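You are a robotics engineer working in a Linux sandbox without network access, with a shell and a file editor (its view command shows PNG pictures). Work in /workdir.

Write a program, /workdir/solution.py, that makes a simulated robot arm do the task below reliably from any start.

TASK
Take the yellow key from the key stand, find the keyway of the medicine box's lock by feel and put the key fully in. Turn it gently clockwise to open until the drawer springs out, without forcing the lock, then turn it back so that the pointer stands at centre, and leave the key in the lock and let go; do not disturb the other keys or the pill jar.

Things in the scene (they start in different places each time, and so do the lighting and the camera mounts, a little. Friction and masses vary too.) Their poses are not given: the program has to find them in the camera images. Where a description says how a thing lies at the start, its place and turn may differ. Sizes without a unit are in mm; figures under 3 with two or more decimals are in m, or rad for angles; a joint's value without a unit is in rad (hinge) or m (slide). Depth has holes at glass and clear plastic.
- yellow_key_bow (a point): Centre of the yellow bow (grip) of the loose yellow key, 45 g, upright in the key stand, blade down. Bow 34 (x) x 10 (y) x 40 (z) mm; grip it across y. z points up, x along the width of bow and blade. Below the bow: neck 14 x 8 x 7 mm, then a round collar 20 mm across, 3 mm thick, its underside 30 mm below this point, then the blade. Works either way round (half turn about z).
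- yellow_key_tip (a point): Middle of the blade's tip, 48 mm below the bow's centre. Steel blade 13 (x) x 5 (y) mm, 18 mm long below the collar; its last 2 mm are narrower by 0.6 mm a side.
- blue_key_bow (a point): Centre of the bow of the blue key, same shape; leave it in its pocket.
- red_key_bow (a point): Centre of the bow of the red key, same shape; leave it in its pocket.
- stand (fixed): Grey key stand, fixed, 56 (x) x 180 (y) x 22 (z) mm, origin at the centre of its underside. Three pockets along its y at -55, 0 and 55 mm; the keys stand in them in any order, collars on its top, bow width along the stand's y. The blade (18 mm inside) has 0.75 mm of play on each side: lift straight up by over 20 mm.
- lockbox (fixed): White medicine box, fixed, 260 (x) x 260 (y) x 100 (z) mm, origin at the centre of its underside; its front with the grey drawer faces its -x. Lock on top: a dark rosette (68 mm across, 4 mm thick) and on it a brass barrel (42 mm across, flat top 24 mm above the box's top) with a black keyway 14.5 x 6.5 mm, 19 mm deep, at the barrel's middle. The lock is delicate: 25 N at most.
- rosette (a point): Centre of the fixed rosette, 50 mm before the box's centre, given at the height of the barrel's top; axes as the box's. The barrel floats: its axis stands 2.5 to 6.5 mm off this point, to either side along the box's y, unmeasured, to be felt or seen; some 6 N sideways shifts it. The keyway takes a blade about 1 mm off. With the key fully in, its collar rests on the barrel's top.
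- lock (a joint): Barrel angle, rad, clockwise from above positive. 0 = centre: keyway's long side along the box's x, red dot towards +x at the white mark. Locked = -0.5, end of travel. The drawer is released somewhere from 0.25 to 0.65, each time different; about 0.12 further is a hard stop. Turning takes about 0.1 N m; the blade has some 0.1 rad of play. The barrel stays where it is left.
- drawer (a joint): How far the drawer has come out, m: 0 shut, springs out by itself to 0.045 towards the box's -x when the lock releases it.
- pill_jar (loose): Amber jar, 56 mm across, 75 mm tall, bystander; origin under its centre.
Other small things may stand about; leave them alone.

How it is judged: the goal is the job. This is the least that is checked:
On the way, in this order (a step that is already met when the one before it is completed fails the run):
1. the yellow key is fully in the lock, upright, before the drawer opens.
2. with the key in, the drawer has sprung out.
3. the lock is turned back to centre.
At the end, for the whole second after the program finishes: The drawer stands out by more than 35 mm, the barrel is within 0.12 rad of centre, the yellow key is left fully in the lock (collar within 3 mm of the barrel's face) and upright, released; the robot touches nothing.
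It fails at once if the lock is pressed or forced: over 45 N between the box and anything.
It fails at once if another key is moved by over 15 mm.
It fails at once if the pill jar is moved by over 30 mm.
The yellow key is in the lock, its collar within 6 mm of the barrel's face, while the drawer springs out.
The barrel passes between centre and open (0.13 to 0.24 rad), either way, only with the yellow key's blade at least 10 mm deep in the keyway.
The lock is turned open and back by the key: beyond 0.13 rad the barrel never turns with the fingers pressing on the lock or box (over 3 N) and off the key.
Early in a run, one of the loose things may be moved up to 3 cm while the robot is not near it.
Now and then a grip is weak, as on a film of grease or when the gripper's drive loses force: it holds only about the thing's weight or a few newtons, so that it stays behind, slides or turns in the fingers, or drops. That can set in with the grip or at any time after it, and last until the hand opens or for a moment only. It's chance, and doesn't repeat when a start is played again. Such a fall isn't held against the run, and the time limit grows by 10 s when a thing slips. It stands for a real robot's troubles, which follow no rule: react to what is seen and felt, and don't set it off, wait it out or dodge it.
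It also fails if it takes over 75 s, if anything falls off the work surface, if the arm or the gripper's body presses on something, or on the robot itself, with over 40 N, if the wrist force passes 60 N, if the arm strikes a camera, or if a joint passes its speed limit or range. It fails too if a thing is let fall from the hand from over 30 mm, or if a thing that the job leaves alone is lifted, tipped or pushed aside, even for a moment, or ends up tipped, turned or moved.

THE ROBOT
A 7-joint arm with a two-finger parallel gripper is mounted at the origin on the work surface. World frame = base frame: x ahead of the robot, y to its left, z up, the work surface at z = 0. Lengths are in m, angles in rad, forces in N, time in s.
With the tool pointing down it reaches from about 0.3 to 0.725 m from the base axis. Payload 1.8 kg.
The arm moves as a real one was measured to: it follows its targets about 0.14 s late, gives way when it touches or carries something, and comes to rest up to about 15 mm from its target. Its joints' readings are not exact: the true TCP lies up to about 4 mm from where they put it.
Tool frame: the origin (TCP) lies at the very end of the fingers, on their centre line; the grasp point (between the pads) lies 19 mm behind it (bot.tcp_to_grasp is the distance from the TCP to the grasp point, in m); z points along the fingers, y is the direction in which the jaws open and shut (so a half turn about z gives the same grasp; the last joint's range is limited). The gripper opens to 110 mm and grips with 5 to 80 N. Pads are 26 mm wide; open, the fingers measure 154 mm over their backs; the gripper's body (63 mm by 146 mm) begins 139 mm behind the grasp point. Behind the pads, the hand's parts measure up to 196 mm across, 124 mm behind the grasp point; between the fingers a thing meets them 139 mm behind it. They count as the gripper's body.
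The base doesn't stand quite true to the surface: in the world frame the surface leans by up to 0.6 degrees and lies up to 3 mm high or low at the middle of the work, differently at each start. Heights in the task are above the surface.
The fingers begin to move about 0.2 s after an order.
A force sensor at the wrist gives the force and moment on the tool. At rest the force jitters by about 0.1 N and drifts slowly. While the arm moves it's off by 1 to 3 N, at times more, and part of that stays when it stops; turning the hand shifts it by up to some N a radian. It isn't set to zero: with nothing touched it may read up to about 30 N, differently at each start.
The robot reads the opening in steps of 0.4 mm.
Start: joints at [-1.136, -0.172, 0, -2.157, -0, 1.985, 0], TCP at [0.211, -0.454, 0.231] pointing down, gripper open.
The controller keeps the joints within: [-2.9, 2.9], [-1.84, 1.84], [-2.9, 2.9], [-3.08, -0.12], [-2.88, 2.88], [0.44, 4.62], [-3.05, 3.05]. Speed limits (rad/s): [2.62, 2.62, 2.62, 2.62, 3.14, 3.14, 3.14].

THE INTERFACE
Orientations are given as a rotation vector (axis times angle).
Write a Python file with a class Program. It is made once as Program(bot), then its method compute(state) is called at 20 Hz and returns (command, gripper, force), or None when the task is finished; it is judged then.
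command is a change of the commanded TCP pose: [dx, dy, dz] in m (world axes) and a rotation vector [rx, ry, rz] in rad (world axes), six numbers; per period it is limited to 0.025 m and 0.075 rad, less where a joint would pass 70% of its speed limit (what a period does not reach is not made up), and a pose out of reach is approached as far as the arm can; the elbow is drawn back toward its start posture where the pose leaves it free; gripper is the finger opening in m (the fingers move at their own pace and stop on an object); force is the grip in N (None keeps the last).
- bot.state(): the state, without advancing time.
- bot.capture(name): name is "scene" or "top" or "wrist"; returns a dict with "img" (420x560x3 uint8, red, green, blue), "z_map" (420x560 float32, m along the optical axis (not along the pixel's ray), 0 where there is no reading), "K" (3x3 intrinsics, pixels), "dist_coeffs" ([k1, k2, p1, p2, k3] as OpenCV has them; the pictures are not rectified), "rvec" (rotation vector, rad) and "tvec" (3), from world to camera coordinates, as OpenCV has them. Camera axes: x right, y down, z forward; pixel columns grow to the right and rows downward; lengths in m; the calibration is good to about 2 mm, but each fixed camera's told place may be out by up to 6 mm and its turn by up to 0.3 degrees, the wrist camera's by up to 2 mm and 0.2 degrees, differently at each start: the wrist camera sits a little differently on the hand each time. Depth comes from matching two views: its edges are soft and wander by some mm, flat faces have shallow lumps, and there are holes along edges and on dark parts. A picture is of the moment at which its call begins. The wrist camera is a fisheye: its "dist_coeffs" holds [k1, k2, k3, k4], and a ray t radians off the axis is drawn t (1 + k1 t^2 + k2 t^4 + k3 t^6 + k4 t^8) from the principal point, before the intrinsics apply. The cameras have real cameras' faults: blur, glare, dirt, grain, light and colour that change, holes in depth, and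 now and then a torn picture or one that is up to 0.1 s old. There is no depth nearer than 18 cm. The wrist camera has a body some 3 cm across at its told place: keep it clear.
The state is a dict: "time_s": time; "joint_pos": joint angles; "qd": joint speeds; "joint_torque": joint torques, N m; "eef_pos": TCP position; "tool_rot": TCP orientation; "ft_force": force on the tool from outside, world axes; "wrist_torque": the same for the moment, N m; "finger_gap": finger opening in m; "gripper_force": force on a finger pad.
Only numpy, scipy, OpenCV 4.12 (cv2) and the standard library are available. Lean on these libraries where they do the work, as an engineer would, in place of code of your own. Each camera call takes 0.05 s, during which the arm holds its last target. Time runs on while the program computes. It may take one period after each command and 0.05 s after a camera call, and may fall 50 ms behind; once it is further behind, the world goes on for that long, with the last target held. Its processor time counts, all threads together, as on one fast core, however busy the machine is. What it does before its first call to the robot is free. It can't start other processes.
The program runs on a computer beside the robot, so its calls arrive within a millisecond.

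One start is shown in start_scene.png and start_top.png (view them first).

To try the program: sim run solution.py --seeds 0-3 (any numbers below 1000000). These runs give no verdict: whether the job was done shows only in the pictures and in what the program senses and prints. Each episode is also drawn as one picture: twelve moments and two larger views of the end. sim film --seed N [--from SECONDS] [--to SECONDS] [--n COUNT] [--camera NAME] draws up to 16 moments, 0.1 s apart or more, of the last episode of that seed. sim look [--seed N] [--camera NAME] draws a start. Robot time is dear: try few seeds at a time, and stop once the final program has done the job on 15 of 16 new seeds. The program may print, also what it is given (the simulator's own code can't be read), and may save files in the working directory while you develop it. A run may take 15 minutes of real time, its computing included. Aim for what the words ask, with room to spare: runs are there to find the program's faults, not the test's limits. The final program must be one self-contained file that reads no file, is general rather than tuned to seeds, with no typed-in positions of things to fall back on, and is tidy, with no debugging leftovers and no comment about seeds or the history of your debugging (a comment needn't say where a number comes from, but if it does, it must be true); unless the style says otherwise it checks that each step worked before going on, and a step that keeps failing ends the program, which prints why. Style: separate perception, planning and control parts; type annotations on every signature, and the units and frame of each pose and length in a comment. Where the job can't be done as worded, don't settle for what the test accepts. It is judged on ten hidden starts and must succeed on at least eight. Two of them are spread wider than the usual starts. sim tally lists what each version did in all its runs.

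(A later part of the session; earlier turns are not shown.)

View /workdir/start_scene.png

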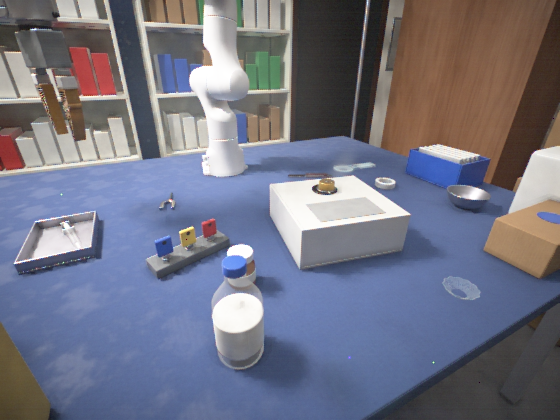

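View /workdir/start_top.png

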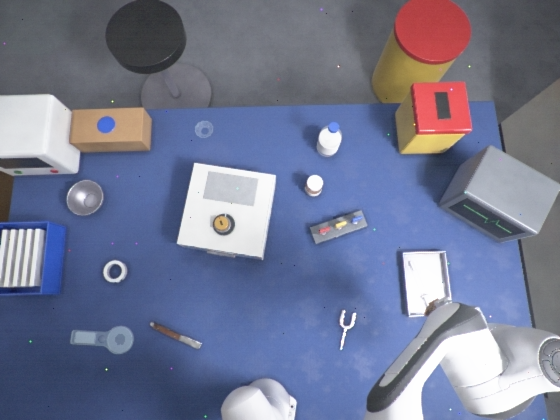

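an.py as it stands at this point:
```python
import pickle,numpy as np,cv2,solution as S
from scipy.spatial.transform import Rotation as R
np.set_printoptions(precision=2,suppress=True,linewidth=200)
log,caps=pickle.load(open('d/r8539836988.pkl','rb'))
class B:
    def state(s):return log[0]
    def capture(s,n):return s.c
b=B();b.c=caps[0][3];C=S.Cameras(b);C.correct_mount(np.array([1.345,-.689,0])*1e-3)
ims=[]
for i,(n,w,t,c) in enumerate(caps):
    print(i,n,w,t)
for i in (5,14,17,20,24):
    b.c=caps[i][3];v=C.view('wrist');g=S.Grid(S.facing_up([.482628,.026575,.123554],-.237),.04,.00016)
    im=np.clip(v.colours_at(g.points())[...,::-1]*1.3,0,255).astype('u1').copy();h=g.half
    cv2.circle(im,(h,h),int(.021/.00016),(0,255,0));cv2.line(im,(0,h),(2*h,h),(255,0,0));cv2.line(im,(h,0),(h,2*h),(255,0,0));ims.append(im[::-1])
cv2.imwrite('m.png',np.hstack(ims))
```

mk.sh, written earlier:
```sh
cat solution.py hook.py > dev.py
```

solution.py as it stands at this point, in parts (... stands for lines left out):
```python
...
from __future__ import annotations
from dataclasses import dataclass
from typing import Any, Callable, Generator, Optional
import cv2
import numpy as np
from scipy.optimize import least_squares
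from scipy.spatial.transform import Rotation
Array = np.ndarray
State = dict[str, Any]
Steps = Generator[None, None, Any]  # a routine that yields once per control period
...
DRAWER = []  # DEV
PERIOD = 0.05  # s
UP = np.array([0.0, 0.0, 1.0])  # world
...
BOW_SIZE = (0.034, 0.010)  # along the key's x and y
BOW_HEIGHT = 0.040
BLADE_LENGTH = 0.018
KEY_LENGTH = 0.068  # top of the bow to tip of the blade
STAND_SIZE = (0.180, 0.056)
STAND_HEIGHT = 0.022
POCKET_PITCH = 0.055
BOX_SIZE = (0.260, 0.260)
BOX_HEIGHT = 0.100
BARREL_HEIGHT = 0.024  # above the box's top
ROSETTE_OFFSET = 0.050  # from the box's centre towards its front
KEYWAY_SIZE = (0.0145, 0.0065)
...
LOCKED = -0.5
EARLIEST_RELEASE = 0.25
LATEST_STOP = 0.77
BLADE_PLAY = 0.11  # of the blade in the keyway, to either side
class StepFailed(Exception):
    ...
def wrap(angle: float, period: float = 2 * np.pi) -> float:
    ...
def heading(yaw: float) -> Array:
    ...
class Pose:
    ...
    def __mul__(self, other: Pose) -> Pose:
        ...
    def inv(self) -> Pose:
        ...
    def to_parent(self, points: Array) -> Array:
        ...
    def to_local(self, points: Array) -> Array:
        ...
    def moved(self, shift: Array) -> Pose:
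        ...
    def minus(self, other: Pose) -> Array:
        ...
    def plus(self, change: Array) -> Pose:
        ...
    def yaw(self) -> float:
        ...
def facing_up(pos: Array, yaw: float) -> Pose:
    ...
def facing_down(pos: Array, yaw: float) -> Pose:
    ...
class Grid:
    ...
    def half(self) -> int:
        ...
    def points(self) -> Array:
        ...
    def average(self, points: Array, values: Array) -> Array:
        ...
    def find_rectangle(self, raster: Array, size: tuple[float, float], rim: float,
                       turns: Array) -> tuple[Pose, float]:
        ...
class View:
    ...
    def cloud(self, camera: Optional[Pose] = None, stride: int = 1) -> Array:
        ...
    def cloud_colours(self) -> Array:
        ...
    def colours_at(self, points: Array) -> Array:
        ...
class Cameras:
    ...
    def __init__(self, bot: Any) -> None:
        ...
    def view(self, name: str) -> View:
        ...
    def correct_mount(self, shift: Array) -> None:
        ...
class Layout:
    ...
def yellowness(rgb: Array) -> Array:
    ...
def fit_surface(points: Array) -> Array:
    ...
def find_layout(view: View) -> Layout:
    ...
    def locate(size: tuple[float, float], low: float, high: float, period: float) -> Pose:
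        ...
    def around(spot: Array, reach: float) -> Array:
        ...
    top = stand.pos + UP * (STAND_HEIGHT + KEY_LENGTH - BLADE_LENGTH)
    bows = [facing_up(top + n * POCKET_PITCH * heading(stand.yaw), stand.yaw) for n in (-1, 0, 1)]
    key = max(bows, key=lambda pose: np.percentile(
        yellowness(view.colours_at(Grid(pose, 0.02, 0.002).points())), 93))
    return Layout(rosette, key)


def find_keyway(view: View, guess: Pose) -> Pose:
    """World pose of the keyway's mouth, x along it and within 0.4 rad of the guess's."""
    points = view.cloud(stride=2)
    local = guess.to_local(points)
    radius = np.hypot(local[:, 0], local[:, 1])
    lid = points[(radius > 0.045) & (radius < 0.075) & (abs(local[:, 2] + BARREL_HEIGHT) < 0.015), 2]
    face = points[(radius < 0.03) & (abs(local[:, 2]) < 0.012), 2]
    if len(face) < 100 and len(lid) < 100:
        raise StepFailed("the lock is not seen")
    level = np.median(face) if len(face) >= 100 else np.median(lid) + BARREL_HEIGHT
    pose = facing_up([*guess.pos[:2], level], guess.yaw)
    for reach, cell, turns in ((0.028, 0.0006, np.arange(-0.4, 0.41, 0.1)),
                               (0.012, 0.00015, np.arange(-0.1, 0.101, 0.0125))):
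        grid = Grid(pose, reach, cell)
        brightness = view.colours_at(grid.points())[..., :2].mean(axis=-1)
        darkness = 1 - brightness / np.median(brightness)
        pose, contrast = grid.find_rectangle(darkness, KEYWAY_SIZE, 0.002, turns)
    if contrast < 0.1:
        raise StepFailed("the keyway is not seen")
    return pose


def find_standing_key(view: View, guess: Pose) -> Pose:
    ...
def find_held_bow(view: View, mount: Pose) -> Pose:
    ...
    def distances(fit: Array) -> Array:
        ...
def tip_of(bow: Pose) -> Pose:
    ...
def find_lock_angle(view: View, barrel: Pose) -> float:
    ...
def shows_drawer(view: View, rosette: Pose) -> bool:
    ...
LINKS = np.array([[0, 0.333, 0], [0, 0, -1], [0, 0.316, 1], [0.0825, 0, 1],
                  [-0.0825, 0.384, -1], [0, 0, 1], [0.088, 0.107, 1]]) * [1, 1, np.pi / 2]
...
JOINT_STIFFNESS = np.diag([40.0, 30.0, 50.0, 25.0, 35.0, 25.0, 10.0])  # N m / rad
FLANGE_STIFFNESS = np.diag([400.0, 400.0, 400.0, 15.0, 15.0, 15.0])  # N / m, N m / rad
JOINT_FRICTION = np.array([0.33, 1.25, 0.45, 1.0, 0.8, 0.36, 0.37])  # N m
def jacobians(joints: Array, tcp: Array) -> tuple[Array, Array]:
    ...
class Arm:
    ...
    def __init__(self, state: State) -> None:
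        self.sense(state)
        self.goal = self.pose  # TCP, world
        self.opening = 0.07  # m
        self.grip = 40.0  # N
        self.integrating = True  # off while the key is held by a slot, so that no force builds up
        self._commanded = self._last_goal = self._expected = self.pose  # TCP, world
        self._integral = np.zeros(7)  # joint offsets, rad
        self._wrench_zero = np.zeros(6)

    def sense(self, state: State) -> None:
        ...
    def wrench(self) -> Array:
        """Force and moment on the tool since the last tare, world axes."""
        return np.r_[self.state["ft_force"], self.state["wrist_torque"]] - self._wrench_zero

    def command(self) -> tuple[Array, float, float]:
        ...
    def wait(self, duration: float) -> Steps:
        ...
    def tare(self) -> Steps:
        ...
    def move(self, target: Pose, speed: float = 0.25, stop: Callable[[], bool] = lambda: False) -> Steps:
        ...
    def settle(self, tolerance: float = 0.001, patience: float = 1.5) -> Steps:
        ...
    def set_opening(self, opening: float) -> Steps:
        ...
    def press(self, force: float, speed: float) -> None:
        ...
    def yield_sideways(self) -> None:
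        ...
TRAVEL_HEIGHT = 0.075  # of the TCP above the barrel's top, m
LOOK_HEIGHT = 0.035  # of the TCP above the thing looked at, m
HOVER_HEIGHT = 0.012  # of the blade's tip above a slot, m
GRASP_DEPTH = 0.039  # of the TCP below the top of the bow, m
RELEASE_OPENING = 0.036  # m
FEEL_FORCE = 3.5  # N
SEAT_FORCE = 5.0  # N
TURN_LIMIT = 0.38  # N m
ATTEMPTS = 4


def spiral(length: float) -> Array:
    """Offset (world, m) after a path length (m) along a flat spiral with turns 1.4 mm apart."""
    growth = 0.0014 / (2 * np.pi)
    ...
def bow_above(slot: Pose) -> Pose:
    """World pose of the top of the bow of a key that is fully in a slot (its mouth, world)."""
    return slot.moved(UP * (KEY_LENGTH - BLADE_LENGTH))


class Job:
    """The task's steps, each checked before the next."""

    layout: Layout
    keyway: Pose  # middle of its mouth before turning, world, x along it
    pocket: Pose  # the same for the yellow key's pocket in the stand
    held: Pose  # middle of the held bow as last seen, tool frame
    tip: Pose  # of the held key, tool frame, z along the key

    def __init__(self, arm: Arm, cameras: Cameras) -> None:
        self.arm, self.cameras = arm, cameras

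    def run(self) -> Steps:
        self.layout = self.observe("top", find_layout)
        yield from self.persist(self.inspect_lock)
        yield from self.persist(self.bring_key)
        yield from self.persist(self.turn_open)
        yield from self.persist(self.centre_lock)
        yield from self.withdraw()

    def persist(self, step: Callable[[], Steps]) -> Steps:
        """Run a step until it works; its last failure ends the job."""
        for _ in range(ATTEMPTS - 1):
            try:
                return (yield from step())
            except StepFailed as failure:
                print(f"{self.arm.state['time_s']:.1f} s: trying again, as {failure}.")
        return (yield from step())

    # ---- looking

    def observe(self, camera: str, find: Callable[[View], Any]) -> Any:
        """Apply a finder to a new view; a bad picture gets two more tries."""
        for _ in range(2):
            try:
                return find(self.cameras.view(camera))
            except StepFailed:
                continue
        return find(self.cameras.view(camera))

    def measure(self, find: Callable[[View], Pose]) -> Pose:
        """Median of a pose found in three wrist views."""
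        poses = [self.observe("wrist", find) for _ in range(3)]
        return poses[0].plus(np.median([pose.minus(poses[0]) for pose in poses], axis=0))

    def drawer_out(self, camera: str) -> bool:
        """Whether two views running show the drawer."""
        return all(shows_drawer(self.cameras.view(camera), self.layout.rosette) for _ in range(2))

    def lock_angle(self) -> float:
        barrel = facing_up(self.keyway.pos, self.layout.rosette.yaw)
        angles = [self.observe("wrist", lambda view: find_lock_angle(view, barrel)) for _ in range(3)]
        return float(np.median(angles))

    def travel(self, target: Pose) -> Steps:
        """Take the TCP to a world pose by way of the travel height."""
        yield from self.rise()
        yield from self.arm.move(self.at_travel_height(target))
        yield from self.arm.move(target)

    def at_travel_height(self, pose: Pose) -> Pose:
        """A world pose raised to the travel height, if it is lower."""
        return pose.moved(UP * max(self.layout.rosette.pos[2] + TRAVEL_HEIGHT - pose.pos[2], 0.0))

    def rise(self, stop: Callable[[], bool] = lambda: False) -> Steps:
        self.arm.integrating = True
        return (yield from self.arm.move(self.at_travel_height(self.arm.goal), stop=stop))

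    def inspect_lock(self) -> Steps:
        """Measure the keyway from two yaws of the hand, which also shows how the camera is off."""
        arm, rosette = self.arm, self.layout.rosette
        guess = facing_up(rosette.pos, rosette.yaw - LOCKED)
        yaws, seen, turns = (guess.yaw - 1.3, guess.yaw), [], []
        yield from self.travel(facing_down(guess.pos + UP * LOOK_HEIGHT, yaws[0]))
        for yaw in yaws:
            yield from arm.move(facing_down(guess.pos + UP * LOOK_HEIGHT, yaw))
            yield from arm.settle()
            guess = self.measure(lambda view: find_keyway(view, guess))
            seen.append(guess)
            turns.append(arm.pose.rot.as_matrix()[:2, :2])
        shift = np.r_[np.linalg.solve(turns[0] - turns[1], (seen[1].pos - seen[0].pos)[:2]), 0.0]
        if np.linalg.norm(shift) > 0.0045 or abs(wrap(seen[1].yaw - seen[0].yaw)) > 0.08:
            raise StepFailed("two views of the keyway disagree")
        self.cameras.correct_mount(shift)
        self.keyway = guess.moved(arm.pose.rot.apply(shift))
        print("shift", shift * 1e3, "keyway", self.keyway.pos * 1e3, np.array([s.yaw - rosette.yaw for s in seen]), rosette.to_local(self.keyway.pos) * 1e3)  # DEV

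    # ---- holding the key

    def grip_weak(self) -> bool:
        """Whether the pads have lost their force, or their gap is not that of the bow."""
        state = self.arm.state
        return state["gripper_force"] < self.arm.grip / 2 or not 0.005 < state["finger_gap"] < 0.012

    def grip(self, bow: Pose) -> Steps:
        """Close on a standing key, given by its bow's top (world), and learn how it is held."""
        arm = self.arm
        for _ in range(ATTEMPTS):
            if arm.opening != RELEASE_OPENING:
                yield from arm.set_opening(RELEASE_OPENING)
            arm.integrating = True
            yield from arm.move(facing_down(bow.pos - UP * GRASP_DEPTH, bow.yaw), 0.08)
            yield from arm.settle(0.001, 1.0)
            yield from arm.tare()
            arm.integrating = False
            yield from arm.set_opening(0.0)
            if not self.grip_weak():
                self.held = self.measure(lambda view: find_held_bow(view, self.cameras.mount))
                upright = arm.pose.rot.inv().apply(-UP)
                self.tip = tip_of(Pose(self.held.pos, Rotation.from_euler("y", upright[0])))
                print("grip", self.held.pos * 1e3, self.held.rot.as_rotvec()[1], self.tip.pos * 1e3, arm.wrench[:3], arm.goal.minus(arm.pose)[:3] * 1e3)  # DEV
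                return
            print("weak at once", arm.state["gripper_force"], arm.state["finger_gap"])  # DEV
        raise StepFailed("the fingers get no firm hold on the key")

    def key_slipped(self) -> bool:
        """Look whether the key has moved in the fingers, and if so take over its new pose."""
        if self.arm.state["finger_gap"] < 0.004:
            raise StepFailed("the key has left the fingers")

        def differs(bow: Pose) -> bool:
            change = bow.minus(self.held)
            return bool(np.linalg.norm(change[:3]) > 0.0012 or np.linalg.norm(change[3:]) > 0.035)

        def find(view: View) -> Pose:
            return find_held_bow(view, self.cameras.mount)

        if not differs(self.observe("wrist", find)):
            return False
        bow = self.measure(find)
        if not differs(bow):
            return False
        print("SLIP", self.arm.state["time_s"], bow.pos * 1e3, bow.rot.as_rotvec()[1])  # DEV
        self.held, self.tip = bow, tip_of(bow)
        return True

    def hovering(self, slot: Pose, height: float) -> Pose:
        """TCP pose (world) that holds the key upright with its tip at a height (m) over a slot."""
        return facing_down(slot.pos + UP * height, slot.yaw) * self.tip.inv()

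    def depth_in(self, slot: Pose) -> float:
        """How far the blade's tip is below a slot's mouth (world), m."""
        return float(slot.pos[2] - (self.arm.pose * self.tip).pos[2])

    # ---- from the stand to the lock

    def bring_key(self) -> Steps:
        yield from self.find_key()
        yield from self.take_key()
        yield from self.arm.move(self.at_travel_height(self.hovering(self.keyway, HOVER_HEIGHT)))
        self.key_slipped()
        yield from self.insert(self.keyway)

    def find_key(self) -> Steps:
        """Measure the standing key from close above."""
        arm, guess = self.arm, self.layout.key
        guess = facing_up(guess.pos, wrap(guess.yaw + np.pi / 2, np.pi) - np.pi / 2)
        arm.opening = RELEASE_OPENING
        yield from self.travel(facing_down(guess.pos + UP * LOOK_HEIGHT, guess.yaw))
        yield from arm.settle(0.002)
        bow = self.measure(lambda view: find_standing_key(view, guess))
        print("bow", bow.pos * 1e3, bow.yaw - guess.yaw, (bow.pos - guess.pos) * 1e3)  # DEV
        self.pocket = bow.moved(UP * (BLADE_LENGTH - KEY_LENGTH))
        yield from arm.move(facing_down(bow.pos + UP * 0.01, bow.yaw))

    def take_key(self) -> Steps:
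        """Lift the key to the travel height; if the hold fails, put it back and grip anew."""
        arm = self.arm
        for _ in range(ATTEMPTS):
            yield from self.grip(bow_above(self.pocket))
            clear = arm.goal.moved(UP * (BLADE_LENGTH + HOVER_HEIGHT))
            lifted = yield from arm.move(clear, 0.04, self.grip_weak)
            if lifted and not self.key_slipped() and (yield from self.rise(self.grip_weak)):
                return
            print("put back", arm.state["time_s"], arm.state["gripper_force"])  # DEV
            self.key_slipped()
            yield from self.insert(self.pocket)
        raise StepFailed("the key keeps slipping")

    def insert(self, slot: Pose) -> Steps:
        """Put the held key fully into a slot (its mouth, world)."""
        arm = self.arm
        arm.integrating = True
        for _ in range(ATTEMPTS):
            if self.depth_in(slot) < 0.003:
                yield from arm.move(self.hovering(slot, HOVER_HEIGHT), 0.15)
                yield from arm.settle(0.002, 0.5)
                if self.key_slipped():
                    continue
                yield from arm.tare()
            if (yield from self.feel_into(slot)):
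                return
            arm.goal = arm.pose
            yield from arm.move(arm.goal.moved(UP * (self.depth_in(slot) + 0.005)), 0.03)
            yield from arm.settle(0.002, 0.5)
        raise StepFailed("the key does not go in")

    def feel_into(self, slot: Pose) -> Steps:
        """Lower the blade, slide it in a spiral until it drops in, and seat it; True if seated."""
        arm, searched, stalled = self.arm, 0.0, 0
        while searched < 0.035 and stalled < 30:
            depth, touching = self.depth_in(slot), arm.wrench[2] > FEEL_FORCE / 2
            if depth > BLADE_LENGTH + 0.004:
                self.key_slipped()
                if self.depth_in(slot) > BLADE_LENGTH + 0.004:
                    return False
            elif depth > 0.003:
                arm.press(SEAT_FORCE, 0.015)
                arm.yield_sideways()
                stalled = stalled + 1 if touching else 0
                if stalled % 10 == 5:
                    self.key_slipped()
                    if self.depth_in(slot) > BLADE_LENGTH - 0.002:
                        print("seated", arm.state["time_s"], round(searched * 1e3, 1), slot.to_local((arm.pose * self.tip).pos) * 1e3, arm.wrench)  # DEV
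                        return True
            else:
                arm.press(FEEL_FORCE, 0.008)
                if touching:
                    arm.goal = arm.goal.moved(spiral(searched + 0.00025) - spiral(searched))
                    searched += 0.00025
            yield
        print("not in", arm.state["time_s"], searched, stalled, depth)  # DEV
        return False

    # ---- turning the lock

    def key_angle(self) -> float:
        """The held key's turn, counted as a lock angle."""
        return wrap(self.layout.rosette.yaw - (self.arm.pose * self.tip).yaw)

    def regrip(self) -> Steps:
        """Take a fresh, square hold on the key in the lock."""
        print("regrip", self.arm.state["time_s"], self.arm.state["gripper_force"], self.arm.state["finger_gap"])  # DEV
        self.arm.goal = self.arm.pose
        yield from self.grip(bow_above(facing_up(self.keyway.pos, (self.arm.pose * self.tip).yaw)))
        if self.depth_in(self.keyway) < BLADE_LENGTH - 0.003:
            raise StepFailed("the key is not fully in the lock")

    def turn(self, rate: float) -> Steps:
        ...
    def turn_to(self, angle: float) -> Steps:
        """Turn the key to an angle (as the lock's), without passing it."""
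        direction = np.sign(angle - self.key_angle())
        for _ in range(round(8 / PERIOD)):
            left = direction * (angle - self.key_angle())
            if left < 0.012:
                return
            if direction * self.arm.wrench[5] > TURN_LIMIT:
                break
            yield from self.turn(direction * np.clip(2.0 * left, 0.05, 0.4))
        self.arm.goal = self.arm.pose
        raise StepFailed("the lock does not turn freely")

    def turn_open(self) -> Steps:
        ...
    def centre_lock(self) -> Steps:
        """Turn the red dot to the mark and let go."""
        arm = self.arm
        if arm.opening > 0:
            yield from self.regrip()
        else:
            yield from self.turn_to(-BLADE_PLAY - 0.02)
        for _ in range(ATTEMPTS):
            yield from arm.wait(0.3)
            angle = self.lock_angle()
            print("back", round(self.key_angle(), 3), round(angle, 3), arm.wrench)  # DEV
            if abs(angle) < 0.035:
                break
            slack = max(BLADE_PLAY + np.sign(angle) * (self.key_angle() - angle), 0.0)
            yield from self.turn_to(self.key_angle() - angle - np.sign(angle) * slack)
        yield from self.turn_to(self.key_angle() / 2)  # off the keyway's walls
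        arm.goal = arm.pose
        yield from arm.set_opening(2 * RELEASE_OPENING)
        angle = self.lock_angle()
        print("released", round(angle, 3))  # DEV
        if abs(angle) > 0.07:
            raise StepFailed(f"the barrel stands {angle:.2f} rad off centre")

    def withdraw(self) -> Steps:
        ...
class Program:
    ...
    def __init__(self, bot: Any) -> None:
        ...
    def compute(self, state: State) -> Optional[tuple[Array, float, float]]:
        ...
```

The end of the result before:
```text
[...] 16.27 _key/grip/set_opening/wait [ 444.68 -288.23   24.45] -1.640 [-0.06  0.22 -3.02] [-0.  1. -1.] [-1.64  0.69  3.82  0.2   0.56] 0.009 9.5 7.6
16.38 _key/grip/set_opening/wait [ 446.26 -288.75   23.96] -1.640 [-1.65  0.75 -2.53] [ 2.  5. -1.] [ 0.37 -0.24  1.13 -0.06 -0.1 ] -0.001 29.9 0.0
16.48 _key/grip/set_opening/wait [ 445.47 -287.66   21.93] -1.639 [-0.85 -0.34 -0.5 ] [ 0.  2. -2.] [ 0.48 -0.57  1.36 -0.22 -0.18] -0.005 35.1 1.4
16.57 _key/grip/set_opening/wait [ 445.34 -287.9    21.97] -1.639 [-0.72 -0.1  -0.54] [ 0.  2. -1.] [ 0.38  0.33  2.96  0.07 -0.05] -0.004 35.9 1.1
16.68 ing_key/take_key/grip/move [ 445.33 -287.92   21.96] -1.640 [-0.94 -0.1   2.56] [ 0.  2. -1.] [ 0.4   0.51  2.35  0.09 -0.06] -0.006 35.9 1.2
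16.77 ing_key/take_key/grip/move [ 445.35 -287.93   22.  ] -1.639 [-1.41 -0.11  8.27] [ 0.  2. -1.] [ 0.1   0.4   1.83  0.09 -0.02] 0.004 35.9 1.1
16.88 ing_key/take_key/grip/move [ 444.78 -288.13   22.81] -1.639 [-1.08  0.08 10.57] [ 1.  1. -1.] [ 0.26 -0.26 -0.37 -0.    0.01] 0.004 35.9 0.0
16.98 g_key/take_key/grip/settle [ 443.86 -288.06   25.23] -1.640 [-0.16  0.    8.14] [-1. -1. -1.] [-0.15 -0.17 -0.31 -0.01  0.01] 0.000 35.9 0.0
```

```bash
cd /workdir; cat > an.py <<'E'
import pickle,numpy as np,cv2
from scipy.spatial.transform import Rotation as R
ims=[]
for f in['8992757633','8982951000','8978844394','8971449878','9125612486','9193568366']:
    log,caps=pickle.load(open(f'd/r{f}.pkl','rb'));im=np.full((500,700,3),255,'u1')
    z=np.median([l['wrist_torque'][2] for l in log if 'feel' in l['tag']][-20:]);P=None
    for k in range(-6,7):cv2.line(im,(0,250+k*50),(700,250+k*50),(220,220,220))
    for l in log:
        m=R.from_rotvec(l['tool_rot']).as_matrix();y=np.arctan2(m[1,0],m[0,0]);t=l['tag']
        c=(255,0,0) if 'inspect' in t else (0,0,255) if 'turn_open' in t else (0,160,0) if 'centre' in t else (150,150,150)
        p=(int(450+y*230),int(250-(l['wrist_torque'][2]-z)*500))
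        if P:cv2.line(im,P,p,c)
        P=p
    ims.append(im)
cv2.imwrite('m.png',np.vstack([np.hstack(ims[:3]),np.hstack(ims[3:])]))
E
python3 an.py
```

View /workdir/m.png

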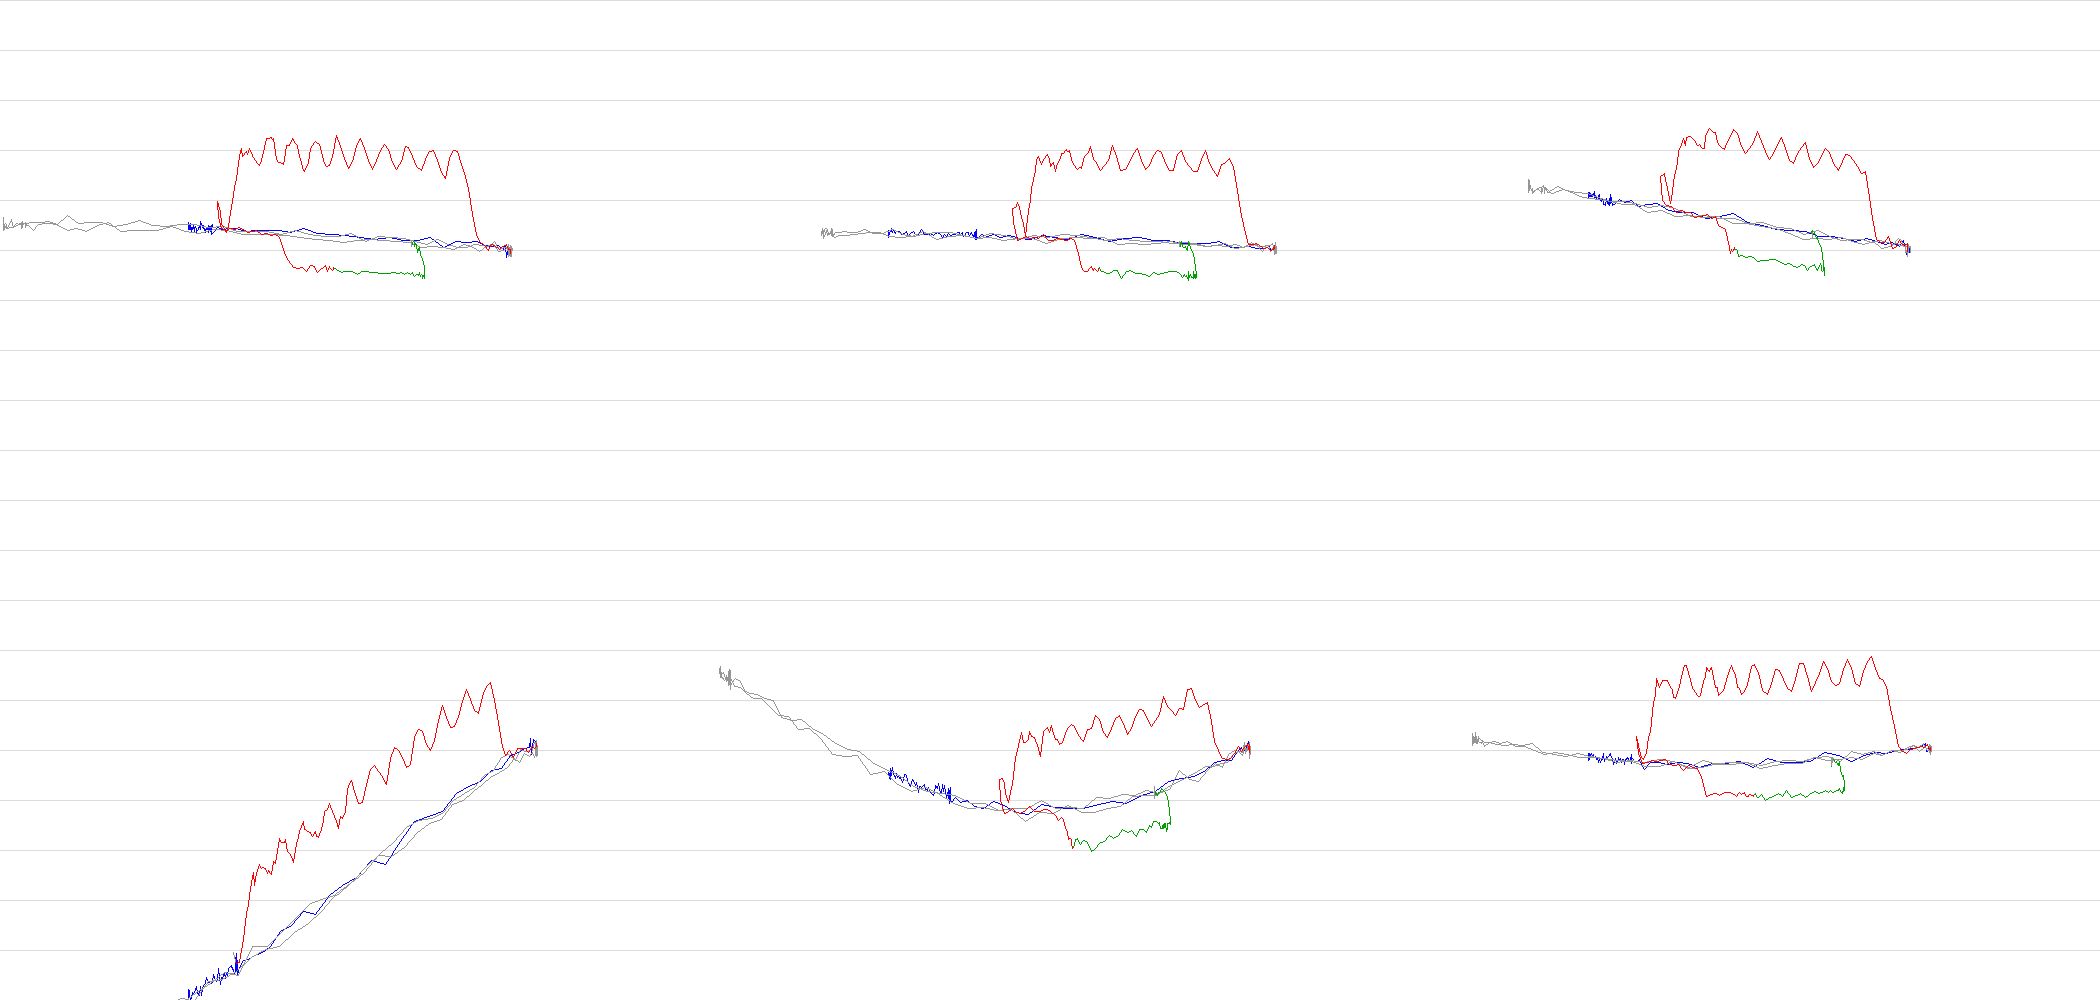

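```bash
cd /workdir; python3 - <<'E'
s=open('solution.py').read()
def rep(a,b):
    global s
    assert s.count(a)==1,a
    s=s.replace(a,b)
def between(a,b,new):
    global s
    i=s.index(a);j=s.index(b,i);s=s[:i]+new+s[j:]
rep('''        self._wrench_zero = np.zeros(6)
''','''        self._wrench_zero = np.zeros(6)
        self._twist_drift = np.zeros(3)  # of the moment about z: weights of 1, cos(yaw), sin(yaw), N m
''')
rep('''        return np.r_[self.state["ft_force"], self.state["wrist_torque"]] - self._wrench_zero
''','''        wrench = np.r_[self.state["ft_force"], self.state["wrist_torque"]] - self._wrench_zero
        wrench[5] -= self._twist_drift @ self._yaw_terms()
        return wrench

    def _yaw_terms(self) -> Array:
        return np.r_[1.0, heading(self.pose.yaw)[:2]]

    def learn_twist_drift(self, free_turn: Steps) -> Steps:
        """Run a turn that touches nothing, and learn how the moment's zero shifts with the yaw."""
        terms, moments = [], []
        for _ in free_turn:
            terms.append(self._yaw_terms())
            moments.append(self.state["wrist_torque"][2])
            yield
        self._twist_drift = np.linalg.lstsq(np.array(terms), np.array(moments), rcond=None)[0]
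''')
between('    def inspect_lock','        if np.linalg.norm(shift)','''    def inspect_lock(self) -> Steps:
        """Measure the keyway from both ends of the turn to come.

        The two views show how far the camera is off its told place, and the turn between them
        shows how the moment sensor drifts.
        """
        arm, rosette = self.arm, self.layout.rosette
        guess = facing_up(rosette.pos, rosette.yaw - LOCKED)
        yield from self.travel(facing_down(guess.pos + UP * LOOK_HEIGHT, rosette.yaw - LATEST_STOP - BLADE_PLAY))
        yield from arm.settle()
        first = self.measure(lambda view: find_keyway(view, guess))
        first_axes = arm.pose.rot.as_matrix()
        yield from arm.learn_twist_drift(arm.move(facing_down(first.pos + UP * LOOK_HEIGHT, first.yaw)))
        yield from arm.settle()
        second = self.measure(lambda view: find_keyway(view, first))
        turn = (first_axes - arm.pose.rot.as_matrix())[:2, :2]
        shift = np.r_[np.linalg.solve(turn, (second.pos - first.pos)[:2]), 0.0]  # tool frame, m
''')
rep('seen[1].yaw - seen[0].yaw','second.yaw - first.yaw')
rep('self.keyway = guess.moved','self.keyway = second.moved')
rep('for s in seen]','for s in (first, second)]')
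between('    def bring_key','    def find_key','''    def bring_key(self) -> Steps:
        """Put the key fully into the lock, wherever an earlier try has left it."""
        if self.holding():
            yield from self.carry_to(self.pocket)
            yield from self.insert(self.pocket)
        else:
            yield from self.find_key()
        yield from self.take_key()
        yield from self.carry_to(self.keyway)
        yield from self.insert(self.keyway)

    def carry_to(self, slot: Pose) -> Steps:
        """Bring the held key high over a slot (its mouth, world), and see how it is held there."""
        yield from self.rise()
        yield from self.arm.move(self.at_travel_height(self.hovering(slot, HOVER_HEIGHT)))
        self.key_slipped()

''')
rep('''    def grip_weak(self)''','''    def holding(self) -> bool:
        """Whether the closed fingers have something between them."""
        return self.arm.opening == 0 and self.arm.state["finger_gap"] > 0.004

    def grip_weak(self)''')
rep('''        if self.arm.state["finger_gap"] < 0.004:
''','''        if not self.holding():
''')
rep('''            if arm.opening != RELEASE_OPENING:
                yield from arm.set_opening(RELEASE_OPENING)
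            arm.integrating = True
''','''            arm.integrating = True
            if arm.opening != RELEASE_OPENING:
                arm.goal = arm.pose
                yield from arm.set_opening(RELEASE_OPENING)
''')
rep('''        self.arm.goal = self.arm.pose
        yield from self.grip(bow_above''','''        yield from self.grip(bow_above''')
between('    def feel_into','    # ---- turning','''    def feel_into(self, slot: Pose) -> Steps:
        """Lower the blade, slide it in a spiral until it drops in, and seat it; True if seated."""
        arm = self.arm
        searched = 0.0  # length of the spiral so far, m
        stalled = 0  # periods of pressing with the blade in the slot
        for n in range(round(15 / PERIOD)):
            touching = arm.wrench[2] > FEEL_FORCE / 2
            look = n % 6 == 0 and (touching or self.depth_in(slot) > 0.003)
            slipped = look and self.key_slipped()
            depth = self.depth_in(slot)
            if look and abs(depth - BLADE_LENGTH) < 0.0022 and (slipped or stalled > 2):
                print("seated", arm.state["time_s"], round(searched * 1e3, 1), slot.to_local((arm.pose * self.tip).pos) * 1e3, arm.wrench)  # DEV
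                return True
            if (slipped and depth < 0.003) or searched > 0.035 or stalled > 30 or depth > 1.5 * BLADE_LENGTH:
                break
            if depth > 0.003:
                arm.press(SEAT_FORCE, 0.015)
                arm.yield_sideways()
                stalled = stalled + 1 if touching else 0
            else:
                arm.press(FEEL_FORCE, 0.008)
                if touching:
                    arm.goal = arm.goal.moved(spiral(searched + 0.00025) - spiral(searched))
                    searched += 0.00025
            yield
        print("not in", arm.state["time_s"], searched, stalled, depth)  # DEV
        return False

''')
rep('TURN_LIMIT = 0.38','TURN_LIMIT = 0.32')
rep('yield from self.turn_to(-BLADE_PLAY - 0.02)','yield from self.turn_to(-BLADE_PLAY - 0.035)')
open('solution.py','w').write(s)
E
rm d/r*.pkl; sh mk.sh; sim run dev.py --seeds 5,8-16 | grep -v drawn
```

```text
seed 5: ran (37.98 s, 1.18 s of it while the program computed)
  peaks (forces smoothed over 0.04 s; joint_speed as a share of its limit): {'wrist_N': 3.5, 'joint_speed': 0.39}
  printed:
    shift [-1.625 -0.67   0.   ] keyway [529.519  76.096 124.862] [0.487 0.5  ] [-0.75   6.168  1.434]
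    bow [ 525.566 -282.682   70.162] 0.040000000000000036 [0.464 3.542 1.767]
    grip [ -0.693   0.    -20.067] -0.015208981025923994 [-0.659  0.    27.933] [ 0.172 -0.11   0.503] [0.094 0.005 0.83 ]
    seated 23.55 0.0 [  0.352   0.102 -18.145] [-1.487 -0.047  3.007 -0.028  0.263 -0.007]
    stop 29.65 0.815 0.196 0.037
    back -0.142 0.027 [ 0.572  0.793  0.04   0.27  -0.327 -0.073]
    released 0.0
    end [ 0.548  0.497 -0.356] 0.07999999999999985
    Done: the drawer is out, and the key is left in the centred lock.
    /workdir/d/r9518474810.pkl t= 36.3 [0, 0, 1, 1, 5, 7, 3, 4, 1, 3, 3, 3, 8, 6, 8, 7, 644, 713, 0, 106, 109, 501, 484] maxT 0.19923541379028598
seed 8: ran (39.09 s, 1.19 s of it while the program computed)
  peaks (forces smoothed over 0.04 s; joint_speed as a share of its limit): {'wrist_N': 4.35, 'joint_speed': 0.4}
  printed:
    shift [0.39  0.288 0.   ] keyway [576.327 242.263 125.675] [0.5 0.5] [-3.043  6.385  4.562]
    bow [ 559.851 -192.454   73.986] -0.02000000000000024 [-1.647  8.245  4.144]
    grip [  0.282   0.    -19.817] -0.01283106538929634 [ 0.332  0.    28.183] [0.355 0.251 0.307] [ 0.182 -0.196  0.532]
    seated 24.7333 0.0 [  0.114  -0.399 -18.001] [-0.746 -0.603  5.168 -0.087  0.333  0.005]
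    stop 30.8333 0.813 0.201 0.068
    back -0.139 -0.0 [-1.315 -2.146  3.379 -0.574  0.415 -0.073]
    released -0.0
    end [ 0.538  1.232 -0.168] 0.05999999999999982
    Done: the drawer is out, and the key is left in the centred lock.
    /workdir/d/r9524427820.pkl t= 37.4833 [1, 4, 1, 4, 4, 5, 4, 9, 4, 6, 7, 7, 10, 9, 6, 12, 840, 864, 4, 116, 104, 594, 586] maxT 0.2013311902446632
seed 9: ran (27.07 s, 2.62 s of it while the program computed)
  peaks (forces smoothed over 0.04 s; joint_speed as a share of its limit): {'wrist_N': 2.1, 'joint_speed': 0.4}
  printed:
    7.6 s: trying again, as two views of the keyway disagree.
    13.5 s: trying again, as two views of the keyway disagree.
    19.4 s: trying again, as two views of the keyway disagree.
    Stopped: two views of the keyway disagree.
    /workdir/d/r9457710207.pkl t= 25.375 [] maxT 0
seed 10: ran (34.78 s, 1.18 s of it while the program computed)
  peaks (forces smoothed over 0.04 s; joint_speed as a share of its limit): {'wrist_N': 3.62, 'joint_speed': 0.4}
  printed:
    shift [0.978 1.181 0.   ] keyway [574.766 131.948 126.222] [0.5   0.512] [-2.85  -1.196 -5.204]
    bow [ 481.852 -320.928   72.711] 0.040000000000000036 [-0.062  0.358 -4.686]
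    grip [ -0.674   0.    -20.691] -0.01373327411642087 [-0.585  0.    27.309] [-0.202 -0.381 -0.471] [0.729 0.631 0.739]
    seated 22.6667 0.0 [  0.303  -0.292 -17.839] [-0.082  0.093  2.923  0.019  0.23   0.016]
    stop 26.9667 0.562 0.201 0.076
    back -0.136 0.018 [ 1.247 -0.916  0.812 -0.287 -0.341 -0.046]
    released 0.018
    end [ 1.452  0.879 -0.246] 0.05999999999999986
    Done: the drawer is out, and the key is left in the centred lock.
    /workdir/d/r9501389706.pkl t= 33.1167 [1, 3, 0, 0, 1, 4, 4, 355, 384, 0, 90, 95, 511, 524] maxT 0.20103843768929702
seed 11: ran (34.77 s, 1.12 s of it while the program computed)
  peaks (forces smoothed over 0.04 s; joint_speed as a share of its limit): {'wrist_N': 2.52, 'joint_speed': 0.4}
  printed:
    shift [ 1.455 -1.202  0.   ] keyway [525.669 116.22  120.625] [0.5 0.5] [ 2.847  0.017 -3.045]
    bow [ 522.695 -279.608   70.225] -0.02000000000000024 [ 3.838  3.132 -2.875]
    grip [  1.203   0.    -20.342] -0.0063546581916520215 [ 1.303  0.    27.658] [-0.151 -0.247 -0.188] [0.081 0.074 0.803]
    seated 22.2667 0.0 [  0.264   0.277 -17.999] [-0.849 -0.18   2.665 -0.035  0.267  0.001]
    stop 26.9667 0.624 0.187 0.054
    back -0.142 0.0 [-1.824 -0.608  2.666 -0.085  0.449 -0.07 ]
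    released 0.0
    end [-0.998  0.842 -0.373] 0.09999999999999987
    Done: the drawer is out, and the key is left in the centred lock.
    /workdir/d/r9617331597.pkl t= 33.1667 [2, 1, 2, 1, 0, 2, 2, 1, 4, 86, 501, 0, 61, 68, 473, 491] maxT 0.18743625510745607
seed 12: ran (38.38 s, 1.32 s of it while the program computed)
  peaks (forces smoothed over 0.04 s; joint_speed as a share of its limit): {'wrist_N': 4.26, 'joint_speed': 0.4}
  printed:
    shift [-0.769  0.178  0.   ] keyway [598.906 227.366 127.563] [0.5   0.512] [-2.974  2.275  3.742]
    bow [ 576.507 -241.536   77.667] 0.019999999999999796 [-3.492  3.529  5.694]
    grip [  0.137   0.    -19.588] 0.009011711678716198 [ 0.165  0.    28.412] [-0.058  0.421 -0.307] [ 0.167 -0.105  0.516]
    seated 24.3833 0.0 [  0.022  -0.411 -18.138] [-0.657 -0.126  2.623  0.023  0.171 -0.013]
    stop 30.0833 0.754 0.224 0.075
    back -0.139 0.018 [-2.07  -2.149  3.869 -0.719  0.657 -0.068]
    released 0.019
    end [ 1.012  0.957 -0.267] 0.07999999999999985
    Done: the drawer is out, and the key is left in the centred lock.
    /workdir/d/r9679885382.pkl t= 36.6833 [2, 2, 4, 4, 6, 4, 0, 5, 4, 7, 8, 6, 8, 15, 611, 635, 1, 113, 118, 581, 575] maxT 0.2241383560154118
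seed 13: ran (38.13 s, 1.12 s of it while the program computed)
  peaks (forces smoothed over 0.04 s; joint_speed as a share of its limit): {'wrist_N': 4.65, 'joint_speed': 0.4}
  printed:
    shift [-0.192 -1.525  0.   ] keyway [542.604 209.117 126.745] [0.5 0.5] [-6.703  2.179 -3.608]
    bow [ 518.457 -275.137   73.683] -0.02000000000000024 [-3.529 -0.034 -3.645]
    grip [  0.638   0.    -20.345] -0.015938745626626682 [ 0.772  0.    27.655] [-0.579 -0.103  0.172] [ 0.082 -0.349  0.832]
    seated 23.7167 0.0 [  0.727  -0.674 -17.857] [-0.717 -0.874  4.827 -0.112  0.321  0.004]
    stop 29.8167 0.81 0.199 0.056
    back -0.137 0.019 [-1.564 -1.892  3.423 -0.463  0.44  -0.051]
    released 0.0
    end [ 1.088  1.131 -0.196] 0.05999999999999982
    Done: the drawer is out, and the key is left in the centred lock.
    /workdir/d/r9693068253.pkl t= 36.5167 [3, 4, 2, 2, 0, 2, 1, 1, 3, 7, 4, 3, 3, 1, 12, 7, 721, 749, 0, 87, 87, 561, 554] maxT 0.21871654565739018
seed 14: ran (34.57 s, 1.12 s of it while the program computed)
  peaks (forces smoothed over 0.04 s; joint_speed as a share of its limit): {'wrist_N': 4.87, 'joint_speed': 0.4}
  printed:
    shift [ 0.546 -0.45   0.   ] keyway [480.052 206.75  123.718] [0.5   0.512] [ 1.011 -6.969 -1.504]
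    bow [ 495.696 -222.231   73.438] -0.02000000000000024 [ 0.036 -3.061 -1.379]
    grip [  0.467   0.    -19.926] 0.0076402786538182525 [ 0.564  0.    28.073] [ 0.01  -0.334 -0.55 ] [-0.311 -0.379  0.51 ]
    seated 22.5583 0.0 [  0.887   0.285 -18.184] [-1.207 -0.333  4.923 -0.191  0.345  0.001]
    stop 26.8583 0.567 0.191 0.063
    back -0.142 -0.0 [-2.528 -1.021  4.409 -0.354  0.76  -0.06 ]
    released -0.0
    end [ 1.213  1.168 -0.275] 0.0999999999999999
    Done: the drawer is out, and the key is left in the centred lock.
    /workdir/d/r9688125347.pkl t= 32.9583 [0, 0, 0, 0, 1, 0, 0, 319, 337, 0, 50, 55, 550, 550] maxT 0.19112128325831268
seed 15: ran (26.79 s, 2.64 s of it while the program computed)
  peaks (forces smoothed over 0.04 s; joint_speed as a share of its limit): {'wrist_N': 1.93, 'joint_speed': 0.4}
  printed:
    7.3 s: trying again, as two views of the keyway disagree.
    13.0 s: trying again, as two views of the keyway disagree.
    19.1 s: trying again, as two views of the keyway disagree.
    Stopped: two views of the keyway disagree.
    /workdir/d/r9728640905.pkl t= 25.075 [] maxT 0
seed 16: ran (37.82 s, 1.07 s of it while the program computed)
  peaks (forces smoothed over 0.04 s; joint_speed as a share of its limit): {'wrist_N': 4.46, 'joint_speed': 0.39}
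  printed:
    shift [1.25  0.035 0.   ] keyway [610.673 245.59  128.085] [0.5 0.5] [0.042 9.727 3.945]
    bow [ 401.748 -293.473   77.301] 0.040000000000000036 [2.733 7.223 0.829]
    grip [  0.764   0.    -20.116] -0.005075582077827551 [ 0.866  0.    27.884] [-0.089  0.113  0.474] [-0.147 -0.344  0.546]
    seated 24.4417 0.0 [  0.162  -0.63  -17.885] [-1.155  0.398  4.311  0.099  0.279 -0.018]
    stop 29.7417 0.705 0.191 0.066
    back -0.139 -0.019 [-1.063 -1.614  3.43  -0.54   0.312 -0.067]
    released -0.018
    end [ 0.247  1.329 -0.091] 0.07999999999999986
    Done: the drawer is out, and the key is left in the centred lock.
    /workdir/d/r9836436929.pkl t= 36.1917 [4, 3, 5, 1, 4, 4, 3, 2, 3, 5, 7, 9, 714, 725, 12, 119, 116, 496, 571] maxT 0.203051417140299
10 run
```

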